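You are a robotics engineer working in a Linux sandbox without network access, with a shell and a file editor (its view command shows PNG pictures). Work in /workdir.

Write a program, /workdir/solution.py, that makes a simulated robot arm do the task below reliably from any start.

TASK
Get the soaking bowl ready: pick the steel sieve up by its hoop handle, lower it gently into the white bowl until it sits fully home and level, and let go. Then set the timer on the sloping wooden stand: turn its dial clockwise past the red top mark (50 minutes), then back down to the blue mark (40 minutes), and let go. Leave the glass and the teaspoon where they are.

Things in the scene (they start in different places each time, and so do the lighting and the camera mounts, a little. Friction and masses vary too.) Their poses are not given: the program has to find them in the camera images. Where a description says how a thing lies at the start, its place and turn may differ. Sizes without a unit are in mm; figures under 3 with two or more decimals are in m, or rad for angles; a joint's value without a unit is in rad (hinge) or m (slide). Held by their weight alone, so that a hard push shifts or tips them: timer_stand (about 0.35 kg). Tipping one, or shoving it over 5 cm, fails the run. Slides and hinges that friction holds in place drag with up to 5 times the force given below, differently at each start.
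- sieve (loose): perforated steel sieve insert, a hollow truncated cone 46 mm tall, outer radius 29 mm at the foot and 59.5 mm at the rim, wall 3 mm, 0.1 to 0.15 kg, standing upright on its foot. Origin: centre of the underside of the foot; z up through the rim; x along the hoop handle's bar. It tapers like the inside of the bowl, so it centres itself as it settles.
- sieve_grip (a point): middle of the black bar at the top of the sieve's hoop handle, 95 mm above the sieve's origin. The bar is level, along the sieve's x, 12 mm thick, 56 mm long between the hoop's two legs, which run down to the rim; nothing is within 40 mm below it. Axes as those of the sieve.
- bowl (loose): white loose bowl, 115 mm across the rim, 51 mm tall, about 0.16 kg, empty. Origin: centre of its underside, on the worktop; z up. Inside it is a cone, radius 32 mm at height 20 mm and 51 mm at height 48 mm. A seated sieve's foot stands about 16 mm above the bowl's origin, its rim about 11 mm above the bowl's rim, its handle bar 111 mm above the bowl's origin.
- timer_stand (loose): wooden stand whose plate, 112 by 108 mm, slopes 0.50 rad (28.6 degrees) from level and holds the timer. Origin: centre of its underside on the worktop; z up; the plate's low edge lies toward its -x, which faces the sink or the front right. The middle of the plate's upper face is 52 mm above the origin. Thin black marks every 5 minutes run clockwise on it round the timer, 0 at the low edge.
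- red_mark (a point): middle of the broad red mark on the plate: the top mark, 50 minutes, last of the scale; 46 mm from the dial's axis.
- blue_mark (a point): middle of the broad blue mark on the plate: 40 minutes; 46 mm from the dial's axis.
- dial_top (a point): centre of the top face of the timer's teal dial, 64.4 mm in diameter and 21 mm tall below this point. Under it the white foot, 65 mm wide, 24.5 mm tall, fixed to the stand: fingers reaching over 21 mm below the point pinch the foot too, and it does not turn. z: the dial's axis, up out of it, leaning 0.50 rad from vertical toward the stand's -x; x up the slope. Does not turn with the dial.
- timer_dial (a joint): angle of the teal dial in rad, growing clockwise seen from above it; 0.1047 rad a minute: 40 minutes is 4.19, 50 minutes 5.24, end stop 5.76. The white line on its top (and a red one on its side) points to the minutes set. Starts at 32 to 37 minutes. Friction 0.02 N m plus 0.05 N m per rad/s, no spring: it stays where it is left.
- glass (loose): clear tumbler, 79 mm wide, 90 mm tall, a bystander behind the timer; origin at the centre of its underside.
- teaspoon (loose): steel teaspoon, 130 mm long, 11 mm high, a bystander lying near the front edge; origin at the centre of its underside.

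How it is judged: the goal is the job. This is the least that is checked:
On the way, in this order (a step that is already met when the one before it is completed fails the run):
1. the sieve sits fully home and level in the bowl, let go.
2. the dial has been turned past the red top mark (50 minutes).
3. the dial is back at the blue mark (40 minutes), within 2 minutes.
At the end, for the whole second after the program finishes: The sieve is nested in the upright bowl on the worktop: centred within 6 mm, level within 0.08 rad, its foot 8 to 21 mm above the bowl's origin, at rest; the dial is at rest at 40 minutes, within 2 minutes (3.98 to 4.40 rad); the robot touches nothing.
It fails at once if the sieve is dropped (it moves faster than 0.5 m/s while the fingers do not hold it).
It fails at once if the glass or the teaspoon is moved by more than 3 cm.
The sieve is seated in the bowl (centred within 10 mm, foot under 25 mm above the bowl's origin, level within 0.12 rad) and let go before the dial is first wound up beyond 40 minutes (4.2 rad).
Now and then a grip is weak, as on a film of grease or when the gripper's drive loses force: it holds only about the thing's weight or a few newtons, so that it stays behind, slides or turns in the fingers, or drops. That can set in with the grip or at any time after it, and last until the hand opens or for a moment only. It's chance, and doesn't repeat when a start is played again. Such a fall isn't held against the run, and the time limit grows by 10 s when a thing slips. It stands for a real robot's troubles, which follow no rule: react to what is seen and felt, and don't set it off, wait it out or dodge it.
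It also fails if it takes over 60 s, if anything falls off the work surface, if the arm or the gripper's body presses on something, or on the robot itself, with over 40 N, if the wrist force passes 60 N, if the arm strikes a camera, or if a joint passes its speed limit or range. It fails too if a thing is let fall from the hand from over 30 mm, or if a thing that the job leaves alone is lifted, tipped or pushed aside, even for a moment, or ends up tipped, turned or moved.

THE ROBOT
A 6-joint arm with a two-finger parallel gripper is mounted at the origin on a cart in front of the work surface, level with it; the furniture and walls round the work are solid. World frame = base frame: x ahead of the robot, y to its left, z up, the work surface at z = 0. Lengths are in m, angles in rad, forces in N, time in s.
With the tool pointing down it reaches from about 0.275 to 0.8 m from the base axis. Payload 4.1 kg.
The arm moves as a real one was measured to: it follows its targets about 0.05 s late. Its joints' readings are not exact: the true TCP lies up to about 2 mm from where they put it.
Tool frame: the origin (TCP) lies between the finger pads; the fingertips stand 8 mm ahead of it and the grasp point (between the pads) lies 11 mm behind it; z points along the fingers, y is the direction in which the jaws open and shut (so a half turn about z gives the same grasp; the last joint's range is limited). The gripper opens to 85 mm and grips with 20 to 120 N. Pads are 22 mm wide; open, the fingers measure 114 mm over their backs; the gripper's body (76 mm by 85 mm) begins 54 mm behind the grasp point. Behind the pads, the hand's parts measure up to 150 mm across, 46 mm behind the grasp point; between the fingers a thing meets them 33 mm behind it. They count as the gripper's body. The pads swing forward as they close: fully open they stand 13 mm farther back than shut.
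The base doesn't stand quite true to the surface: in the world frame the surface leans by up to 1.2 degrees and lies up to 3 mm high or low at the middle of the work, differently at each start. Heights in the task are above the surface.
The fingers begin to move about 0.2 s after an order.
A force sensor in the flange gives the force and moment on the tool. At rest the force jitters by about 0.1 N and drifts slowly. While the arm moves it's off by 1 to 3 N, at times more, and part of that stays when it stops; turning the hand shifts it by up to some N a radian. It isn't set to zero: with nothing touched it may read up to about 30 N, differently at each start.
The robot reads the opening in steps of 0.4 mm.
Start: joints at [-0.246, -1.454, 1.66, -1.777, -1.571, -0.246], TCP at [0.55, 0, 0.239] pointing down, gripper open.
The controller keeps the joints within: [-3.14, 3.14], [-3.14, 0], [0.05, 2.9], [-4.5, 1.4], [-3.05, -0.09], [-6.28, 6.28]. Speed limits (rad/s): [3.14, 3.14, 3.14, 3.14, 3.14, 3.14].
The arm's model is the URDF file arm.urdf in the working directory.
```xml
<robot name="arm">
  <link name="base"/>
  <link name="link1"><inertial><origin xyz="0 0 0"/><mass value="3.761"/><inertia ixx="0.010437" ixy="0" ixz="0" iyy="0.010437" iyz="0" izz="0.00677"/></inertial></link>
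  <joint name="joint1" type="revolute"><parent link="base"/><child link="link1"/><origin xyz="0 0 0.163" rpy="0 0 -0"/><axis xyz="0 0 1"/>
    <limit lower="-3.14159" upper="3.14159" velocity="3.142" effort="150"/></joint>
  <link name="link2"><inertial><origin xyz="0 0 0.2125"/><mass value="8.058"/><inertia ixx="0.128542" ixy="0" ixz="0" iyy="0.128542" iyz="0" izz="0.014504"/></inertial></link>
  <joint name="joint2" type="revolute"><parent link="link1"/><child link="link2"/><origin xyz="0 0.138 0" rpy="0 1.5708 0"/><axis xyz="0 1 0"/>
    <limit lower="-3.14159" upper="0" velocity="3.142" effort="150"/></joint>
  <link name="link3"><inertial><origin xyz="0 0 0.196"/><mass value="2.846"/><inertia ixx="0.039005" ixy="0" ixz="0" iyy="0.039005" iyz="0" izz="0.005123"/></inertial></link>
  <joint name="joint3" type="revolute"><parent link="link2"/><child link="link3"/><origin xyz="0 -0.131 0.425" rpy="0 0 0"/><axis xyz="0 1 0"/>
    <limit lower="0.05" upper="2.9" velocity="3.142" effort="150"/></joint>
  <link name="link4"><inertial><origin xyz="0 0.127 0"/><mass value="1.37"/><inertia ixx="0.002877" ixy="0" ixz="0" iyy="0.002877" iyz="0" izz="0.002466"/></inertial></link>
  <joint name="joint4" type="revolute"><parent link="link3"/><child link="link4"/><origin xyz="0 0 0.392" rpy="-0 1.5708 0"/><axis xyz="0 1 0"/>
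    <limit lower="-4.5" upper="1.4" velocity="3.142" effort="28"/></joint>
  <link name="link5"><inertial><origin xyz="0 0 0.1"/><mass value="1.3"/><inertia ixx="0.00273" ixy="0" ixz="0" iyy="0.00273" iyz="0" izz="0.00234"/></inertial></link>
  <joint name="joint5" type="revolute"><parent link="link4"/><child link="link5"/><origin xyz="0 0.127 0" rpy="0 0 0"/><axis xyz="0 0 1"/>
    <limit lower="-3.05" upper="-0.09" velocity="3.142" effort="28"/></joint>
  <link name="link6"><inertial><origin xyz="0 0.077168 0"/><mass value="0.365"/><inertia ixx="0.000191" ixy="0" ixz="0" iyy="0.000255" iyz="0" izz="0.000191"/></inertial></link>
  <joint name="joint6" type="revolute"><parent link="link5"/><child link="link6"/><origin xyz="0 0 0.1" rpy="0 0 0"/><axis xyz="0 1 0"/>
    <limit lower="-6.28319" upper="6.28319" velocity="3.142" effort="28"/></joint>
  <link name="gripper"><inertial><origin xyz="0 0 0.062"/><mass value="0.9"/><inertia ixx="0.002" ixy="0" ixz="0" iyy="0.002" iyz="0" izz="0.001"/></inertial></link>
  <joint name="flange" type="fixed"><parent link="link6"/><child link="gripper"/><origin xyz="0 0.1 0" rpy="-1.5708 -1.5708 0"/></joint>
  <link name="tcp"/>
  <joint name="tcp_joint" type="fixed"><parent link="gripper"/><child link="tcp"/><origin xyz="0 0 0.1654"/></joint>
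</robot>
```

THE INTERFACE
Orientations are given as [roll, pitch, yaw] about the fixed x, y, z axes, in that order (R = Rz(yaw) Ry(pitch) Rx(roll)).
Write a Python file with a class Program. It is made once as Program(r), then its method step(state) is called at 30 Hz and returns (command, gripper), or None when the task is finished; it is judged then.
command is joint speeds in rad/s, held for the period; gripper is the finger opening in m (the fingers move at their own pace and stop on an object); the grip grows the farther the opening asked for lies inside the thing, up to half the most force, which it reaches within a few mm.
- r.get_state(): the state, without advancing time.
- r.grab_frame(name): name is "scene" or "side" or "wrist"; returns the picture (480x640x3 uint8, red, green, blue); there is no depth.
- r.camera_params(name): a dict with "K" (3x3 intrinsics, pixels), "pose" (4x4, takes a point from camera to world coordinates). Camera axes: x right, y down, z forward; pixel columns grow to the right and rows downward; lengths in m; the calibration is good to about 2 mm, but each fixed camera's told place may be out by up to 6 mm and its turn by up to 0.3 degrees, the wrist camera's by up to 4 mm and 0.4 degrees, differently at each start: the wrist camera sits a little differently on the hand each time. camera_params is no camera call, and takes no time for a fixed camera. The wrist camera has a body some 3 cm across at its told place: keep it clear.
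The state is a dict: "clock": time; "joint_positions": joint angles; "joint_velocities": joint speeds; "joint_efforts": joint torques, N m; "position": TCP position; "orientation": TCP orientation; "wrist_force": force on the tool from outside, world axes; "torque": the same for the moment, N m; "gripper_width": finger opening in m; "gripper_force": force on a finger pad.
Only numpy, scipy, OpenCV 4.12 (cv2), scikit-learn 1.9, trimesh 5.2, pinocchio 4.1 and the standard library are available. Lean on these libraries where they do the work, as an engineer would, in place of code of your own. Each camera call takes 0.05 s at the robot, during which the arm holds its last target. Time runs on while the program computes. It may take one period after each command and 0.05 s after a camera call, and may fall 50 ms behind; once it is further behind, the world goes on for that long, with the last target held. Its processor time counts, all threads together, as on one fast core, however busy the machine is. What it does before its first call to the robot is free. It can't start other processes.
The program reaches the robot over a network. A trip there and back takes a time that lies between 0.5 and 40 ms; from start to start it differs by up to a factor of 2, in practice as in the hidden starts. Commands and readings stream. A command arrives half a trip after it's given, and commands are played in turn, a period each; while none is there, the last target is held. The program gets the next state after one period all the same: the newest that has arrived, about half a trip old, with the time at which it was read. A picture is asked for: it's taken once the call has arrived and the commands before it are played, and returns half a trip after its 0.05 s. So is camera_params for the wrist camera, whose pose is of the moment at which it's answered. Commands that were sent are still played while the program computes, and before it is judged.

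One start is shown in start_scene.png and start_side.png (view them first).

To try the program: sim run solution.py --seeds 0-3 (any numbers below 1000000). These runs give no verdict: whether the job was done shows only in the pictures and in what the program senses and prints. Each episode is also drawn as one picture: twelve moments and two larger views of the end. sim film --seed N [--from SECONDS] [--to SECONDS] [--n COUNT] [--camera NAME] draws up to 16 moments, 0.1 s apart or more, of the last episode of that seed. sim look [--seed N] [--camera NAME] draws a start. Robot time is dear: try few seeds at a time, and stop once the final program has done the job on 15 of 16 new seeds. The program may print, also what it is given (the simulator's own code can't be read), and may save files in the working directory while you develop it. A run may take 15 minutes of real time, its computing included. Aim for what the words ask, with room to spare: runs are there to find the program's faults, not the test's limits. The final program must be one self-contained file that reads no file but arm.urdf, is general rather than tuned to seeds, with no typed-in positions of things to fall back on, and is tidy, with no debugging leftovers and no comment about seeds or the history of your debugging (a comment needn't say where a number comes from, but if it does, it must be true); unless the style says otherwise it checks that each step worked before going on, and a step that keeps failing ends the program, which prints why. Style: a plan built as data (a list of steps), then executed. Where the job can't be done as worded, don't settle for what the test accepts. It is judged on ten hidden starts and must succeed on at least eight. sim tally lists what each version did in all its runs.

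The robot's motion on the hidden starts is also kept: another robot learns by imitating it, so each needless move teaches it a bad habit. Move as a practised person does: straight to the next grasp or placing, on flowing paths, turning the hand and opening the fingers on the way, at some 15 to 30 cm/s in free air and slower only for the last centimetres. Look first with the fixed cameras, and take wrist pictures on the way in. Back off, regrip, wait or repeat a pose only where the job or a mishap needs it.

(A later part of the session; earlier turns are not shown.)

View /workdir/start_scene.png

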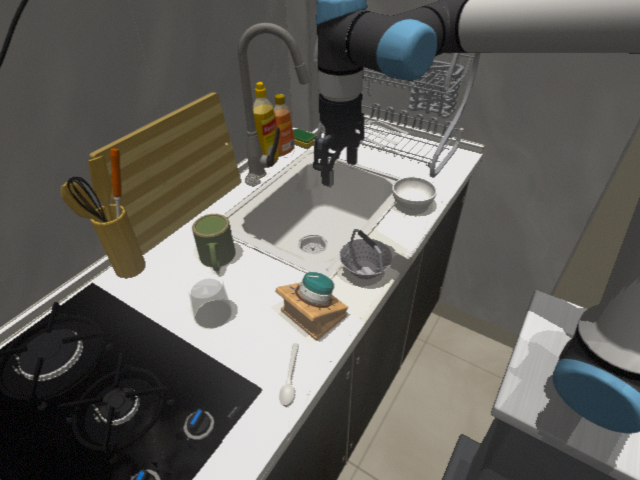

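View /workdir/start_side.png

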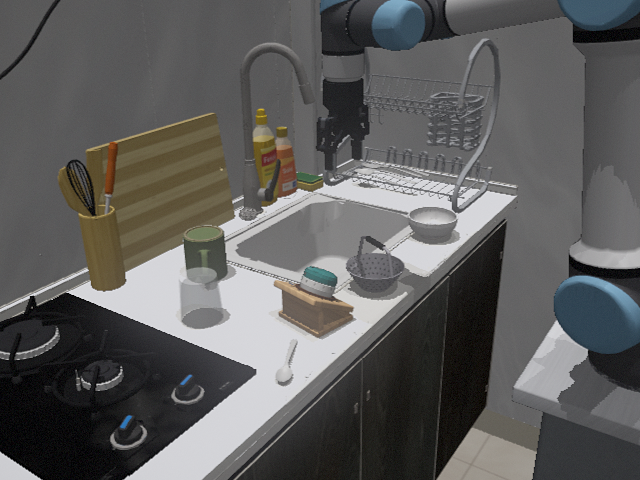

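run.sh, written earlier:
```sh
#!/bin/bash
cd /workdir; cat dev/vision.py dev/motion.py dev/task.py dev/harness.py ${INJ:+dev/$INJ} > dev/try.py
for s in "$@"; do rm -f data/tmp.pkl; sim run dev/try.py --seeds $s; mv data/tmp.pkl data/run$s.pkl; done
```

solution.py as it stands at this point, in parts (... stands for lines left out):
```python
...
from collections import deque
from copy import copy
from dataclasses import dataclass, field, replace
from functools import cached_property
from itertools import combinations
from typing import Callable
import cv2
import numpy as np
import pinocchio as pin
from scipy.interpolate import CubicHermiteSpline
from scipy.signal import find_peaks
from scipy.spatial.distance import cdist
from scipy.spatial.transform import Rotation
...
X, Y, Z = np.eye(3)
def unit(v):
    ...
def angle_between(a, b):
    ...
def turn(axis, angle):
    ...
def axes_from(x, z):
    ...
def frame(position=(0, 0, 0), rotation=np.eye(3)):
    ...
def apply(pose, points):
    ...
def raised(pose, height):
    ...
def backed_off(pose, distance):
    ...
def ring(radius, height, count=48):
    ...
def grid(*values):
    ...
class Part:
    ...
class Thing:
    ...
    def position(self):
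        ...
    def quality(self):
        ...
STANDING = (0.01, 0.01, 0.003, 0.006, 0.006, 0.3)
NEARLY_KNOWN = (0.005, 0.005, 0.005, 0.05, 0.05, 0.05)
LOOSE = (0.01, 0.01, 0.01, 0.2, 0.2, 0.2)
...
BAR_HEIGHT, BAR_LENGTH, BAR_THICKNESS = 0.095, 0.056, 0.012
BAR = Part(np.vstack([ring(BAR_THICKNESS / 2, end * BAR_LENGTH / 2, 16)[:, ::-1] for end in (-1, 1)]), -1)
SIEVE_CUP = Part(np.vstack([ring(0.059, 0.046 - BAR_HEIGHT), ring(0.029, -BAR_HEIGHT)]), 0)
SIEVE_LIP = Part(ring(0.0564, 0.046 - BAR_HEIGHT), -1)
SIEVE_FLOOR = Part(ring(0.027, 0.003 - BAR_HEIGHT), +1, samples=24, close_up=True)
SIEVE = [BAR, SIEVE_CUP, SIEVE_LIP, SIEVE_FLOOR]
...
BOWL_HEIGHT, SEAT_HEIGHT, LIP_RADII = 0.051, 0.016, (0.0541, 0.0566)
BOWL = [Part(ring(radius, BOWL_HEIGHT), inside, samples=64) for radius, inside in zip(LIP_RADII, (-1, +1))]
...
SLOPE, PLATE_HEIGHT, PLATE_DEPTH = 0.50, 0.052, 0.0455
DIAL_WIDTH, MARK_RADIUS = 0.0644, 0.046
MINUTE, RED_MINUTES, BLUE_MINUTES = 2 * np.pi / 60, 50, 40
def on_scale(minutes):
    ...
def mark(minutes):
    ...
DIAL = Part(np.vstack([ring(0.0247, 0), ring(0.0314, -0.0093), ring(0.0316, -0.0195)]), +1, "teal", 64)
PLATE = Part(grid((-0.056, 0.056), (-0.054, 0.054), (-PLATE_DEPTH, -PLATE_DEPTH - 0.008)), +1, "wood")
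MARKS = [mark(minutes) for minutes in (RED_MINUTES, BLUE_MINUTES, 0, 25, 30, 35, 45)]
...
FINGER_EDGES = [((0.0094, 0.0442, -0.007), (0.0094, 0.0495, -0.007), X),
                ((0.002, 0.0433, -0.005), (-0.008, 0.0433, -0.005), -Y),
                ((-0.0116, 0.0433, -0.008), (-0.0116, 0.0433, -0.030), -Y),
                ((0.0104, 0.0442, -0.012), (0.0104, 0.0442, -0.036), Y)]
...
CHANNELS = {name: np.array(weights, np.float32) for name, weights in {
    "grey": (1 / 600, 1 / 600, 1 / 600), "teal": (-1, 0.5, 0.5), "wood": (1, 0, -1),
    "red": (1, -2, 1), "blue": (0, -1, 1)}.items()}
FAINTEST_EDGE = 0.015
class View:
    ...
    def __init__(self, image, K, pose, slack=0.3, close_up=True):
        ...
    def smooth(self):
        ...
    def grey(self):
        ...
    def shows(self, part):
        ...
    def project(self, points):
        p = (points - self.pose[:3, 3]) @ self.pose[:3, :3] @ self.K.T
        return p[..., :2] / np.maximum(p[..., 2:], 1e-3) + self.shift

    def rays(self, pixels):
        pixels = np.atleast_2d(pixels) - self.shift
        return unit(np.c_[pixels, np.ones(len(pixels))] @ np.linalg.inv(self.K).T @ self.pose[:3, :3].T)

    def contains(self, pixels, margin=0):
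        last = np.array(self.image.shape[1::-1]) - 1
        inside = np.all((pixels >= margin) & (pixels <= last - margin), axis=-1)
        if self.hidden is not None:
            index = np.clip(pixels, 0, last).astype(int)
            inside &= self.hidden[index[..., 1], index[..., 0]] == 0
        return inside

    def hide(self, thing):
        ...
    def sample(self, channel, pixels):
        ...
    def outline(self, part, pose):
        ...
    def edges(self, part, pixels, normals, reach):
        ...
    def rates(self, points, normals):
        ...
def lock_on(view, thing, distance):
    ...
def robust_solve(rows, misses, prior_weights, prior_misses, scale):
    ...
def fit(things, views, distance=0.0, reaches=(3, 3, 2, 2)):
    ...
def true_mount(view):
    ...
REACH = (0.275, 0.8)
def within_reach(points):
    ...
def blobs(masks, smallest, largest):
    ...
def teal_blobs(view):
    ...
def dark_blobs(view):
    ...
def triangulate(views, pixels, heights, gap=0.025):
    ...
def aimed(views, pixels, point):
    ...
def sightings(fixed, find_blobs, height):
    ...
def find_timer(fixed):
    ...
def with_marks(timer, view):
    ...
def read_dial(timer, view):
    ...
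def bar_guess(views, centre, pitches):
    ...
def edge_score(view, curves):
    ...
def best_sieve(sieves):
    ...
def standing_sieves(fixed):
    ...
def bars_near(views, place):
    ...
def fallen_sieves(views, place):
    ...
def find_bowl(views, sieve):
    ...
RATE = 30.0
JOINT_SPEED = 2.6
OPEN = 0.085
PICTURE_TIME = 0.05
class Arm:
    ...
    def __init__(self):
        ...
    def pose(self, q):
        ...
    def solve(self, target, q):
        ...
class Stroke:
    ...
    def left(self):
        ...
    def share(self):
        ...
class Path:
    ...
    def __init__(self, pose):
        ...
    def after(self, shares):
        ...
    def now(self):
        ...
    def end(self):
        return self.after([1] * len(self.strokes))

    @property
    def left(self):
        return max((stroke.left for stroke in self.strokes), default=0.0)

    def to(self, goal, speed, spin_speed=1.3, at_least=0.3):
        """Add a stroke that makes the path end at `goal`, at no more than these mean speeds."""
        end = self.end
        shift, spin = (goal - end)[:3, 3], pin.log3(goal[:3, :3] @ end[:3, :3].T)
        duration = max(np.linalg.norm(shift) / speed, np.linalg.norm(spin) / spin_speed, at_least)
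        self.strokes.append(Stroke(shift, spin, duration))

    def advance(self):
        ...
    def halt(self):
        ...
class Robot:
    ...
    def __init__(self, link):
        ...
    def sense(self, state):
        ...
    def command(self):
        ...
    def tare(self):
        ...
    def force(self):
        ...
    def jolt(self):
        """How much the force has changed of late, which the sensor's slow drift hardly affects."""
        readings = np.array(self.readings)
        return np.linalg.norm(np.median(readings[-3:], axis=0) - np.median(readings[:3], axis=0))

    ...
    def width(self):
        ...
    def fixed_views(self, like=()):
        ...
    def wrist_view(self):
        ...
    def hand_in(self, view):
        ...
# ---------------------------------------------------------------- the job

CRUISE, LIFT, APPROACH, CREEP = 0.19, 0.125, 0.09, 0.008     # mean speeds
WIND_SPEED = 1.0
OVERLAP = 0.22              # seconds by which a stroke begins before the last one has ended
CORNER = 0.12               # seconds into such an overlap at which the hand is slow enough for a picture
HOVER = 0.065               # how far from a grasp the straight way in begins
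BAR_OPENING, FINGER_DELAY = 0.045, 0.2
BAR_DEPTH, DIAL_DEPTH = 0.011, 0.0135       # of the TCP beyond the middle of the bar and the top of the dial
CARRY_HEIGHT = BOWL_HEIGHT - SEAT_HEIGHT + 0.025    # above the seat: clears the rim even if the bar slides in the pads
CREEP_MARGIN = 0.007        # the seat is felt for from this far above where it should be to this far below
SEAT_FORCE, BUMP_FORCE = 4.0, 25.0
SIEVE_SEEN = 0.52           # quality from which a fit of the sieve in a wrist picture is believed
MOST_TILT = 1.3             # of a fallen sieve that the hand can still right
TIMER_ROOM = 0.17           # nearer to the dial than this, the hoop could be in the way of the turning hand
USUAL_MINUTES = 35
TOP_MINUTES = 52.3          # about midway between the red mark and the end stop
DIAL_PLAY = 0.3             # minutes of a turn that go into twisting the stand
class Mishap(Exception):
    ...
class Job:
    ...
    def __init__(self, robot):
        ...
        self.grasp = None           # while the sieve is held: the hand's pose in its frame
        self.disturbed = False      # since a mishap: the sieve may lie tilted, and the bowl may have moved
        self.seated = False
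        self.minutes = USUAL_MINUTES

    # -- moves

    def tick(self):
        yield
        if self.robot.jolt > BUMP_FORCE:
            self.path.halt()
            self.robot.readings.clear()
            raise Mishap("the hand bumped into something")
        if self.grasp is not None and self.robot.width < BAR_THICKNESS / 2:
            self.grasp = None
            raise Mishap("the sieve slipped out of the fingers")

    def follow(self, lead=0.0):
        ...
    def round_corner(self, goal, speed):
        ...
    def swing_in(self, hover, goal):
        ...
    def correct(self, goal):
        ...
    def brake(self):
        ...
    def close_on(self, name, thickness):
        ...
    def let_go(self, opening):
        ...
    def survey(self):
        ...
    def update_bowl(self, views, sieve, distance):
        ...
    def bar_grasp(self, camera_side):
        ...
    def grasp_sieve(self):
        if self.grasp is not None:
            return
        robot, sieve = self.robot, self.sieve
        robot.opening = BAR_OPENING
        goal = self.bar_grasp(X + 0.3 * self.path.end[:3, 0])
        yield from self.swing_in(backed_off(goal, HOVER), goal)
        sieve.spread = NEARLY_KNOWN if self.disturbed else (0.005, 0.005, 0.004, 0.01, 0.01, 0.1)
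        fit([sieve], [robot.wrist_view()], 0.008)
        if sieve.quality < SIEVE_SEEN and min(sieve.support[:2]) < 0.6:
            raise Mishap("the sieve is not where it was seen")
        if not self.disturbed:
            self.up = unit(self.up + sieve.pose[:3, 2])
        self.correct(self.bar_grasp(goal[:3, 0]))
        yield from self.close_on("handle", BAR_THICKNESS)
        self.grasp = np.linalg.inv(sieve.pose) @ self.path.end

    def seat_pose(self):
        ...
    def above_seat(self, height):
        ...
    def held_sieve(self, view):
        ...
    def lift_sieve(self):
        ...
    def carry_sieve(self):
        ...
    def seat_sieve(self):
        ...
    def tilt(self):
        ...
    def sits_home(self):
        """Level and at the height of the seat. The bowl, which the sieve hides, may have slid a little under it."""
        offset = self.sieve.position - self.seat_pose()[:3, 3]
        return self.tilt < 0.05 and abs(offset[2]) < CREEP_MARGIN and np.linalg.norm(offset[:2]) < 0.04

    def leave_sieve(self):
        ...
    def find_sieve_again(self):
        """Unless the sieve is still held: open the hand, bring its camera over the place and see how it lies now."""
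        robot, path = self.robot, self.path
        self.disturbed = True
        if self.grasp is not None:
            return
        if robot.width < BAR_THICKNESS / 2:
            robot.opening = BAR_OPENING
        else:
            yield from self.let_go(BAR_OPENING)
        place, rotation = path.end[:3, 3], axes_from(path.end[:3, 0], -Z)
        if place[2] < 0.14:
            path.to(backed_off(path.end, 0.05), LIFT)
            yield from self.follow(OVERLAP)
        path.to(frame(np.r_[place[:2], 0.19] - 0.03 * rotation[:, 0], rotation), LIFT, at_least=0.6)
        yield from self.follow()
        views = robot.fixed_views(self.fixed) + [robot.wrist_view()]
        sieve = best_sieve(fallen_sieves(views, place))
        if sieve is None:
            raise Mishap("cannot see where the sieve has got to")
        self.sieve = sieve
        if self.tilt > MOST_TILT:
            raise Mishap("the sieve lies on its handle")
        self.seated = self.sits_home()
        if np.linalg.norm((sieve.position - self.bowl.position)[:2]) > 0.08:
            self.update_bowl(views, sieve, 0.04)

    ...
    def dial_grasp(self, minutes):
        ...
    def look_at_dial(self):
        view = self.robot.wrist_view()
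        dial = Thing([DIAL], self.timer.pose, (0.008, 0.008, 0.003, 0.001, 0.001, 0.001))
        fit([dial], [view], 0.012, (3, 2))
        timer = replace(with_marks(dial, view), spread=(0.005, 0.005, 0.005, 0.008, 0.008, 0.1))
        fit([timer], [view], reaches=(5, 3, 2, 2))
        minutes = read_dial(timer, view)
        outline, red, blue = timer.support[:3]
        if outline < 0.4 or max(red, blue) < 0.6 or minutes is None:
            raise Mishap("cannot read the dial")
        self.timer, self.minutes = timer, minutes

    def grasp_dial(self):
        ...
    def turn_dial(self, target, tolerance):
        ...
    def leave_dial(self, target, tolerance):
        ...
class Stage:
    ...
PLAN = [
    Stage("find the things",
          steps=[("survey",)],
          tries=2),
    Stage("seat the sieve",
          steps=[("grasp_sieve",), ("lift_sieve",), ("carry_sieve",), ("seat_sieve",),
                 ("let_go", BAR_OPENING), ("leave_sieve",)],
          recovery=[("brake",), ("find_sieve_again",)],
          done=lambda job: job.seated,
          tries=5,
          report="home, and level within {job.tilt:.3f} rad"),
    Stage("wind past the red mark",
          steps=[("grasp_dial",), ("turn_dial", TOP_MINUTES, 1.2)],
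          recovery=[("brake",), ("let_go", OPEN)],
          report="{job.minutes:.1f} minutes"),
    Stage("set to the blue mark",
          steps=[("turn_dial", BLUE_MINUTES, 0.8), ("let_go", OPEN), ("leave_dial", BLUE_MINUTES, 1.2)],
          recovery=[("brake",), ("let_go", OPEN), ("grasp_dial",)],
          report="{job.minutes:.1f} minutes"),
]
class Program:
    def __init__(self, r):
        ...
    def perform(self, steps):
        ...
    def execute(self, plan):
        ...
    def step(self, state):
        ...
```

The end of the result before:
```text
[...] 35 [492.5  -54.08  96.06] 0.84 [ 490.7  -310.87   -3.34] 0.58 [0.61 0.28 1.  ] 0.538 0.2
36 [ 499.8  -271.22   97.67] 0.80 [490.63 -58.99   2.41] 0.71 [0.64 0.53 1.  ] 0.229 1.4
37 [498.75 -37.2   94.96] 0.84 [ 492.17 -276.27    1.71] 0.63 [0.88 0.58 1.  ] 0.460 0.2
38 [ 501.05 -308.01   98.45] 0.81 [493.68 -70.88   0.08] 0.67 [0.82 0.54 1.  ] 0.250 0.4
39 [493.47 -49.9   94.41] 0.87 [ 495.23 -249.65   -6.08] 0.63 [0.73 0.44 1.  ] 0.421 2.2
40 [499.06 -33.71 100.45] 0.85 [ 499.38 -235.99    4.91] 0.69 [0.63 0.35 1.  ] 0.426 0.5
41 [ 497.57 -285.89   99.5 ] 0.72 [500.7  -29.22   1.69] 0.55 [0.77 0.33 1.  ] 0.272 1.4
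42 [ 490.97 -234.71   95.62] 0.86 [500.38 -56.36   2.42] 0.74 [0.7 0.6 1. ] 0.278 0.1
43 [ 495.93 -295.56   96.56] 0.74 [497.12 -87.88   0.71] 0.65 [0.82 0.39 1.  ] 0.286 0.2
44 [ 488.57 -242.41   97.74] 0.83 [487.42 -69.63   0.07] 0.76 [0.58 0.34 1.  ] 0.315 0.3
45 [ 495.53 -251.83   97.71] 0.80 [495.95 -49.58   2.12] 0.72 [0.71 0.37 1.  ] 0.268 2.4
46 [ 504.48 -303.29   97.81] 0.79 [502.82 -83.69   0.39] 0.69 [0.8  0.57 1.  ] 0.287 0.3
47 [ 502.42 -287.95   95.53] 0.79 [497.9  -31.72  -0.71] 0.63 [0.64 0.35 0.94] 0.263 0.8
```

```bash
cd /workdir; python - <<'E'
s=open('solution.py').read()
s=s.replace('''        if self.grasp is not None and self.robot.width < BAR_THICKNESS / 2:
            self.grasp = None
''','''        if self.grasp is not None and self.robot.width < EMPTY:
            self.grasp = None
            if (self.path.end - self.path.now)[2, 3] < -0.005:
                self.path.halt()    # or the shut fingers would come down on the bar
''').replace("robot.width < BAR_THICKNESS / 2","robot.width < EMPTY").replace("BAR_OPENING, FINGER_DELAY = 0.045, 0.2\n","BAR_OPENING, FINGER_DELAY = 0.045, 0.2\nEMPTY = 0.008               # fingers closer together than this do not hold the bar\n")
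open('solution.py','w').write(s)
E
cd dev; (cat injA.py; echo "TIMER_ROOM=.3") > injA2.py
cat > injD.py <<'E'

# the bar sits 13 mm nearer the fingertips than the program believes
BAR_DEPTH=-.002
_gs=Job.grasp_sieve
def _g(s):
    yield from _gs(s); s.grasp=s.grasp@frame(.013*Z)
Job.grasp_sieve=_g
E
cat > injE.py <<'E'

_sv=Job.survey
def _s(s):
    _sv(s); s.bowl.pose=frame([0,-.032,0])@s.bowl.pose
Job.survey=_s
E
(sed 's/lower_sieve/carry_sieve/g' injC.py; echo "YAW,AX,ANG,INBOWL=1.2,Y,.98,False") > injC3.py
INJ=injA2.py ./run.sh 30; INJ=injD.py ./run.sh 26; INJ=injE.py ./run.sh 11; INJ=injC3.py ./run.sh 20
```

```text
seed 30: ran (22.75 s, 0.57 s of it while the program computed)
  peaks (forces smoothed over 0.04 s; joint_speed as a share of its limit): {'wrist_N': 10.06, 'joint_speed': 0.67}
  printed:
    0.00 fit [ 501.1 -240.3   95.6] z[-0.1  0.2] s[0.94 0.84 0.66 0.96] | [571.9 139.9  88.5] z[-10.1 -47.1] s[0.75 0.33 1.   1.   1.   1.   1.   1.   1.  ] | [491.4 -55.7  -1.9] z[-0.4  0.3] s[0.78 0.81] | d[-0.   0.3  0.3] r[-0.2 -0.   0.2]
    find the things: done
    1.68 fit [ 498.8 -241.3   94.6] z[-0. -0.] s[0.9  0.65 0.94 0.88] | d[-2.3 -1.  -1. ] r[0.2 0.1 2.2]
    seat the sieve, try 1: the sieve slipped out of the fingers
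    3.92 fit [489.1 -56.3  -1.9] z[-0.4  0.3] s[0.73 0.54] | d[-2.2 -0.7  0. ] r[-0. -0. -0.]
    4.86 fit [ 499.6 -240.7   94.1] z[-0.2  0.2] s[0.92 0.69 0.92 0.71] | d[ 0.4 -1.2 -2.1] r[-0.1  0.2  0.1]
    6.97 fit [487.1 -61.2 163.2] z[-2.3 -0.1] s[0.75 0.77 0.81 0.92] | d[-2.3  0.5 -2.4] r[ 0.2 -2.2  0.8]
    6.97 fit [490.1 -54.5  -1.9] z[-0.4  0.3] s[0.28 0.44] | d[0.9 1.8 0. ] r[-0.  0. -0.]
    9.07 fit [490.8 -54.9 110. ] z[ 0.1 -0.3] s[0.73 0.79 0.88 0.75] | d[1.9 1.2 0.9] r[ 0.4  0.2 -2.7]
    seat the sieve: home, and level within 0.004 rad
    9.95 fit [572.4 141.8  85.9] z[-10.  -47.3] s[0.94 0.75 0.81 0.18 1.   0.85 0.92 0.62] | d[ 0.3 -0.4  1.2] r[ 0.1 -0.2  0.6]
    12.81 fit [571.3 139.1  89.9] z[-12.1 -46.7] s[0.84 0.94 0.94 1.   0.07 0.07 0.62 1.  ] | d[ 0.2 -1.2  1.3] r[-0.2 -0.5  4. ]
    wind past the red mark, try 1: the dial slips in the fingers: it shows 38.6 minutes, not 52.3
    14.26 fit [571.3 139.9  89.1] z[-12.1 -46.8] s[0.97 1.   1.   0.83 1.   1.   1.   1.  ] | d[ 0.2 -0.1  0.2] r[-0.1 -0.6  3.7]
    16.65 fit [571.6 139.3  89.6] z[-13.7 -46.1] s[0.91 0.94 0.94 0.94 0.   0.   0.12 1.  ] | d[-0.2  0.  -0.1] r[-0.3 -0.  -0.9]
    wind past the red mark: 52.5 minutes
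    18.07 fit [572.1 139.1  90.2] z[ -9.  -47.1] s[0.94 1.   0.88 0.47 1.   0.94 1.   0.94] | d[ 0.5 -0.1 -0.8] r[-0.2 -0.1  5.3]
    set to the blue mark, try 1: the dial slips in the fingers: it shows 47.3 minutes, not 40
    18.89 fit [571.8 138.9  90.1] z[ -9.7 -46.7] s[0.97 1.   1.   1.   0.42 1.   1.   1.  ] | d[ 0.  -0.3  0.3] r[-0.2  0.1 -1.7]
    20.57 fit [572.6 139.3  90.2] z[ -8.4 -46.7] s[0.98 0.94 0.94 0.47 1.   1.   1.   1.  ] | d[ 0.2 -0.  -0.2] r[-0.3 -0.1  0.3]
    21.32 fit [571.8 138.7  90.1] z[ -9.3 -46.6] s[0.98 1.   0.94 0.75 1.   1.   1.   1.  ] | d[-0.  -0.   0.2] r[ 0.  -0.1  0.9]
    set to the blue mark: 39.8 minutes
seed 30 drawn, picture: /workdir/pics/film_70_30.png
1 run
seed 26: ran (13.36 s, 0.12 s of it while the program computed)
  peaks (forces smoothed over 0.04 s; joint_speed as a share of its limit): {'wrist_N': 15.24, 'joint_speed': 0.5}
  printed:
    0.00 fit [ 500.6 -264.7   97.8] z[0.5 0.2] s[0.91 0.92 0.63 0.88] | [494.4 207.9  88.2] z[ -4.3 -48. ] s[0.72 0.39 1.   1.   1.   0.7  1.   1.   1.  ] | [494.6 -71.3  -0.2] z[0.2 0.4] s[0.81 0.58] | d[1.1 1.7 2.9] r[-0.2  0.2 -4.5]
    find the things: done
    1.68 fit [ 499.  -265.6   94.2] z[0.8 0.7] s[0.9  0.98 0.54 0.88] | d[-1.6 -1.  -3.6] r[-0.5  0.3  0.9]
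    3.84 fit [495.1 -75.8 165.3] z[-2.2  2. ] s[0.65 0.42 0.52 0.67] | d[-0.2 -0.3 -2.5] r[-1.5 -2.8  0.3]
    3.84 fit [498.9 -78.3 157.2] z[ 3.9 -2.9] s[0.54 0.62 0.69 0.88] | d[ 3.7 -2.8 -4.6] r[3.4 3.3 0.6]
    3.84 fit [494.6 -71.3  -0.2] z[0.2 0.4] s[0. 0.] | d[0. 0. 0.] r[-0.  0.  0.]
    5.89 fit [494.3 -69.6 110.5] z[1.1 0. ] s[0.9  0.92 0.81 0.75] | d[-0.8  1.2 -0.3] r[0.5 0.4 0.4]
    seat the sieve: home, and level within 0.006 rad
    7.08 fit [495.5 208.7  85.3] z[ -3.9 -48.3] s[0.94 0.75 0.75 0.   1.   1.   1.   0.62] | d[ 0.4 -0.2  0.6] r[ 0.3 -0.4 -0.9]
    9.87 fit [496.7 206.7  89.5] z[ -4.4 -48.1] s[0.97 1.   1.   1.   0.   0.13 0.25 0.94] | d[ 0.4 -0.5  0.7] r[-0.1  0.7  0.1]
    wind past the red mark: 52.4 minutes
    11.25 fit [497.2 207.2  89.3] z[ -1.4 -47.8] s[0.94 1.   1.   0.06 1.   1.   1.   1.  ] | d[ 0.1  0.1 -0.7] r[-0.5  0.3  0.6]
    12.01 fit [496.7 206.6  89.2] z[ -1.6 -47.6] s[0.95 1.   1.   0.77 1.   1.   1.   1.  ] | d[ 0.1 -0.1  0.2] r[-0.2  0.1  6.9]
    set to the blue mark: 40.3 minutes
seed 26 drawn, picture: /workdir/pics/film_71_26.png
1 run
seed 11: stopped at 4.68 s: the program stopped with an error, or used up its computing time (4.68 s, 0.16 s of it while the program computed)
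  peaks (forces smoothed over 0.04 s; joint_speed as a share of its limit): {'wrist_N': 50.52, 'joint_speed': 0.17}
  printed:
    Traceback (most recent call last):
      File "/workdir/dev/try.py", line 1095, in step
        _L['states'].append((st,s.robot.force,s.robot.opening,_t.process_time()-t,s.robot.path.now))
                                ^^^^^^^^^^^^^
      File "/workdir/dev/try.py", line 649, in force
        return self.pose[:3, :3] @ (self.readings[-1] - self.offset)
                                    ~~~~~~~~~~~~~^^^^
    IndexError: deque index out of range
    0.00 fit [ 486.9 -240.3   91.9] z[ 0.1 -0.1] s[0.96 0.81 0.47 0.75] | [598.  246.4  86.9] z[  3.3 -48.2] s[0.79 0.39 1.   0.   1.   0.   0.   0.   0.  ] | [487.6 -51.9  -3.7] z[0.  0.6] s[0.75 0.66] | d[0.4 0.6 0.7] r[-0.2  0.1 -0.1]
    find the things: done
    1.66 fit [ 487.5 -236.6   91.5] z[ 0.7 -0.1] s[0.85 0.65 0.88 0.58] | d[ 0.6  3.6 -0.4] r[0.1 0.6 2.2]
    3.62 fit [487.5 -91.2 166.4] z[-0.5 -0.7] s[0.81 0.77 0.73 0.58] | d[-0.4  0.1  2.1] r[ 0.6 -0.9  0.4]
    3.62 fit [487.6 -84.3  -3.7] z[0.  0.6] s[0.   0.12] | d[ 0.  -0.5 -0. ] r[ 0.  0. -0.]
    seat the sieve, try 1: the hand bumped into something
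seed 11 drawn, picture: /workdir/pics/film_72_11.png
1 run
seed 20: stopped at 2.23 s: the program stopped with an error, or used up its computing time (2.23 s, 0.25 s of it while the program computed)
  peaks (forces smoothed over 0.04 s; joint_speed as a share of its limit): {'wrist_N': 3.07, 'joint_speed': 0.74}
  printed:
    Traceback (most recent call last):
      File "/workdir/dev/try.py", line 1092, in step
        try: o=super().step(st)
               ~~~~~~~~~~~~^^^^
      File "/workdir/dev/try.py", line 1055, in step
        next(self.run)
        ~~~~^^^^^^^^^^
      File "/workdir/dev/try.py", line 1041, in execute
        yield from self.perform(stage.steps)
      File "/workdir/dev/try.py", line 1032, in perform
        yield from getattr(self.job, name)(*arguments) or ()
      File "/workdir/dev/try.py", line 1109, in _l
        yield from s.follow(s.path.to(raised(P,.06)@s.grasp,.15,.8))
      File "/workdir/dev/try.py", line 740, in follow
        while self.path.left > lead:
              ^^^^^^^^^^^^^^^^^^^^^
    TypeError: '>' not supported between instances of 'float' and 'NoneType'
    0.00 fit [488.2 -53.1  94.9] z[-0.8  0.6] s[0.96 0.8  0.56 0.5 ] | [604.8 166.   90.6] z[-31.3 -36.6] s[0.85 0.42 1.   1.   1.   1.   1.   1.   1.  ] | [ 492.  -307.4    0.4] z[-0.1  0.4] s[0.78 0.54] | d[-0.4  0.1 -0.9] r[-0.1 -0.1 -0.2]
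    find the things: done
    1.01 fit [488.7 -52.6  96.2] z[-1.1  0.7] s[0.85 0.96 0.75 0.62] | d[0.5 0.5 1.3] r[-0.2 -0.3  0. ]
seed 20 drawn, picture: /workdir/pics/film_73_20.png
1 run
mv: cannot stat 'data/tmp.pkl': No such file or directory
```

```bash
cd /workdir; python - <<'E'
s=open('solution.py').read()
s=s.replace('''    def contains(self, pixels''','''    def at_height(self, pose, height):
        """The pose moved along the line of sight to a height."""
        sight = (pose - self.pose)[:3, 3]
        return frame(sight * (height - pose[2, 3]) / sight[2]) @ pose

    def contains(self, pixels''')
s=s.replace('''        fit([sieve], [robot.wrist_view()], 0.008)
        if sieve.quality < SIEVE_SEEN and min(sieve.support[:2]) < 0.6:
            raise Mishap("the sieve is not where it was seen")
''','''        view, height = robot.wrist_view(), sieve.position[2]
        fit([sieve], [view], 0.008)
        if sieve.quality < SIEVE_SEEN and min(sieve.support[:2]) < 0.6:
            raise Mishap("the sieve is not where it was seen")
        sieve.pose = view.at_height(sieve.pose, (height + sieve.position[2]) / 2)
''')
s=s.replace('''        self.timer, self.minutes = timer, minutes
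''','''        # Blur makes the dial look smaller, and so lower: its height stays the one that was seen at rest.
        self.timer, self.minutes = replace(timer, pose=view.at_height(timer.pose, self.timer.position[2])), minutes
''')
s=s.replace('''        yield
        if self.robot.jolt > BUMP_FORCE:
            self.path.halt()
            self.robot.readings.clear()
            raise''','''        yield
        jolt = self.robot.jolt
        if np.linalg.norm(jolt) > BUMP_FORCE:
            self.path.halt()
            self.path.to(frame(0.005 * unit(jolt)) @ self.robot.pose, CRUISE, at_least=0.15)
            for _ in range(self.robot.readings.maxlen + 5):
                yield
            raise''')
s=s.replace('''"""How much the force has changed of late, which the sensor's slow drift hardly affects."""''','''"""The force's recent change, in world axes, which the sensor's slow drift hardly affects."""''')
s=s.replace("return np.linalg.norm(np.median(readings[-3:], axis=0) - np.median(readings[:3], axis=0))","return self.pose[:3, :3] @ (np.median(readings[-3:], axis=0) - np.median(readings[:3], axis=0))")
s=s.replace('''    def tick(self):
''','''    def tick(self):
        """Let one period pass, and watch for a bump, to which the hand gives way, and for the loss of the sieve."""
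''')
s=s.replace("abs(offset[2]) < CREEP_MARGIN and","abs(offset[2]) < SEAT_HEIGHT / 2 and").replace("spin_speed=1.3","spin_speed=1.2").replace("0.011, 0.0135 ","0.011, 0.013  ")
open('solution.py','w').write(s)
E
cd dev; sed -i -E 's/yield from s.follow\((s.path.to\(.*\))\)$/\1; yield from s.follow()/' injC3.py; grep follow injC3.py; sed -i 's/-.032/-.028/' injE.py
INJ=injE.py ./run.sh 11; INJ=injC3.py ./run.sh 20
```

```text
    s.path.to(raised(P,.06)@s.grasp,.15,.8); yield from s.follow()
    s.path.to(raised(P,.004)@s.grasp,.08); yield from s.follow()
    s.path.to(backed_off(s.path.end,.05),.1); yield from s.follow()
seed 11: ran (19.89 s, 0.91 s of it while the program computed)
  peaks (forces smoothed over 0.04 s; joint_speed as a share of its limit): {'wrist_N': 31.07, 'joint_speed': 0.49}
  printed:
    0.00 fit [ 486.9 -240.3   91.9] z[ 0.1 -0.1] s[0.96 0.81 0.47 0.75] | [598.  246.4  86.9] z[  3.3 -48.2] s[0.79 0.39 1.   0.   1.   0.   0.   0.   0.  ] | [487.6 -51.9  -3.7] z[0.  0.6] s[0.75 0.66] | d[0.4 0.6 0.7] r[-0.2  0.1 -0.1]
    find the things: done
    1.77 fit [ 487.5 -236.6   91.5] z[ 0.6 -0. ] s[0.85 0.65 0.88 0.58] | d[ 0.6  3.7 -0.3] r[0.  0.5 2.3]
    3.77 fit [487.4 -85.3 166.2] z[-0.6 -0.5] s[0.77 0.77 0.79 0.62] | d[-0.5  0.2  1.9] r[ 0.5 -0.9  0.4]
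    3.77 fit [490.4 -80.   -3.7] z[0.  0.6] s[0.09 0.22] | d[ 2.8 -0.2 -0. ] r[ 0.  0. -0.]
    seat the sieve, try 1: the hand bumped into something
    7.72 fit [484.9 -49.7 106.3] z[-3.9  5.5] s[0.81 0.79 0.5  0.62] | d[ 1.9 -1.1 -0.3] r[ 1.4  1.9 -0.3]
    9.07 fit [486.6 -51.8 156. ] z[-4.3  5.1] s[0.79 0.71 0.5  0.38] | d[ 1.6 -2.1 -1.1] r[ 0.4 -0.3  0.8]
    9.07 fit [486.2 -51.4 152. ] z[-4.3  6.3] s[0.65 0.54 0.42 0.29] | d[ 1.  -1.5  0.9] r[-0.8 -0.3  0.7]
    9.07 fit [485.2 -51.1 144.8] z[-3.5  6.6] s[0.52 0.56 0.31 0.33] | d[-0.1 -1.  -0.3] r[-1.   0.4 -1.4]
    9.07 fit [484.6 -51.2 139.5] z[-4.5  7.1] s[0.42 0.56 0.35 0.25] | d[-0.8 -1.  -0.6] r[-1.5 -0.5  0.2]
    9.07 fit [487.4 -55.   -3.7] z[0.  0.6] s[0.67 0.48] | d[-0.2 24.8 -0. ] r[-0. -0.  0.]
    9.71 fit [488.2 -55.1 164.6] z[ 1. -1.] s[0.81 0.83 0.56 0.38] | d[ 0.6 -0.6  0.5] r[ 1.6  1.3 -0.1]
    9.71 fit [487.3 -54.3 161.5] z[0.6 0.8] s[0.67 0.65 0.35 0.25] | d[-0.2  0.   3.4] r[-0.2  0.8  0.1]
    9.71 fit [486.5 -52.9 150.9] z[-0.7 -0.4] s[0.54 0.58 0.4  0.38] | d[-0.8  1.4 -1.2] r[ 1.  -0.5  0.4]
    9.71 fit [485.6 -54.4 146.7] z[0.2 0.8] s[0.48 0.5  0.23 0.21] | d[-1.6 -0.2 -0.4] r[-0.2  0.5 -0.2]
    9.71 fit [487.5 -54.8  -3.7] z[0.  0.6] s[0.31 0.47] | d[0.1 0.2 0. ] r[-0. -0.  0.]
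    11.93 fit [488.2 -53.9 108.7] z[ 1.  -0.2] s[0.85 0.71 0.81 0.96] | d[0.6 0.8 1.5] r[0.1 0.6 0.3]
    seat the sieve: home, and level within 0.007 rad
    13.42 fit [600.2 248.6  84.8] z[  3.4 -48.2] s[0.94 0.81 1.   0.   1.   1.   1.   1.  ] | d[ 0.2 -0.1  0.1] r[ 0.  -0.3 -1.8]
    16.31 fit [601.4 247.4  88.3] z[  4.6 -47.7] s[0.94 1.   1.   1.   0.   0.   0.2  1.  ] | d[ 0.2  0.2 -0.1] r[-0.5  0.2 -0.4]
    wind past the red mark: 52.7 minutes
    17.73 fit [601.8 247.6  88.6] z[  5.8 -47.3] s[0.95 1.   1.   0.31 1.   1.   1.   1.  ] | d[ 0.1  0.1 -0.3] r[-0.4 -0.4  0.5]
    18.53 fit [601.2 246.3  88.3] z[  4.9 -47.1] s[0.95 1.   1.   0.92 1.   1.   1.   1.  ] | d[ 0.  -0.1  0.2] r[-0.3 -0.4  1.4]
    set to the blue mark: 40.0 minutes
seed 11 drawn, picture: /workdir/pics/film_74_11.png
1 run
seed 20: ran (21.03 s, 0.59 s of it while the program computed)
  peaks (forces smoothed over 0.04 s; joint_speed as a share of its limit): {'wrist_N': 10.9, 'joint_speed': 0.68}
  printed:
    0.00 fit [488.2 -53.1  94.9] z[-0.8  0.6] s[0.96 0.8  0.56 0.5 ] | [604.8 166.   90.6] z[-31.3 -36.6] s[0.85 0.42 1.   1.   1.   1.   1.   1.   1.  ] | [ 492.  -307.4    0.4] z[-0.1  0.4] s[0.78 0.54] | d[-0.4  0.1 -0.9] r[-0.1 -0.1 -0.2]
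    find the things: done
    1.07 fit [488.6 -52.7  96.6] z[-1.3  0.7] s[0.83 0.9  0.73 0.5 ] | d[0.4 0.4 1.7] r[-0.1 -0.5  0.1]
    seat the sieve, try 1: injected
    6.97 fit [ 493.6 -308.2    0.4] z[-0.1  0.4] s[0.67 0.39] | d[ 1.6 -0.8 -0. ] r[-0. -0. -0.]
    7.83 fit [501.2 -70.5  82.2] z[30.  75.7] s[0.98 0.77 0.67 0.79] | d[1.1 1.7 2.7] r[0.2 0.6 0.2]
    10.21 fit [ 493.4 -303.3  168.7] z[-0.2  2. ] s[0.71 0.6  0.52 0.25] | d[0.5 0.6 0.6] r[0.4 0.1 0.4]
    10.21 fit [ 493.6 -303.4  165. ] z[-0.8  0.4] s[0.52 0.56 0.38 0.25] | d[-0.4 -1.9  2.3] r[ 2.  -0.4  0.7]
    10.21 fit [ 495.3 -299.3  159.5] z[-0.2  2.1] s[0.46 0.38 0.33 0.21] | d[ 0.3 -0.2  2.2] r[0.2 0.1 0.3]
    10.21 fit [ 496.  -298.9  154. ] z[0.2 0.9] s[0.33 0.38 0.31 0.33] | d[ 0.1 -1.8  1.1] r[1.4 0.6 1.1]
    10.21 fit [ 493.6 -308.2    0.4] z[-0.1  0.4] s[0. 0.] | d[0. 0. 0.] r[ 0. -0.  0.]
    12.01 fit [ 492.6 -308.3  115.7] z[-0.3  0.7] s[0.92 0.65 0.77 0.71] | d[-0.4 -0.6  4.4] r[-0.1  0.7 -0.1]
    seat the sieve: home, and level within 0.007 rad
    14.43 fit [606.3 164.5  92.1] z[-31.3 -36.3] s[0.98 1.   1.   0.   1.   1.   1.   1.  ] | d[ 0.  -0.1  0.2] r[-0.4  0.  -0. ]
    17.42 fit [606.7 162.6  92.6] z[-29.7 -37.6] s[0.92 1.   1.   1.   0.07 0.36 0.07 1.  ] | d[ 0.3 -0.7  0.3] r[-0.4 -0.4  5.4]
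    wind past the red mark: 53.0 minutes
    18.88 fit [607.8 163.5  92.7] z[-29.1 -37.9] s[0.95 1.   1.   0.31 0.19 1.   1.   1.  ] | d[ 1.9 -2.   2.7] r[-0.2  0.  -3.4]
    19.62 fit [606.5 163.2  92. ] z[-29.9 -37. ] s[0.98 1.   1.   1.   1.   1.   1.   1.  ] | d[-0.1 -0.3  0.5] r[-0.3 -0.2  0.7]
    set to the blue mark: 39.8 minutes
seed 20 drawn, picture: /workdir/pics/film_75_20.png
1 run
```

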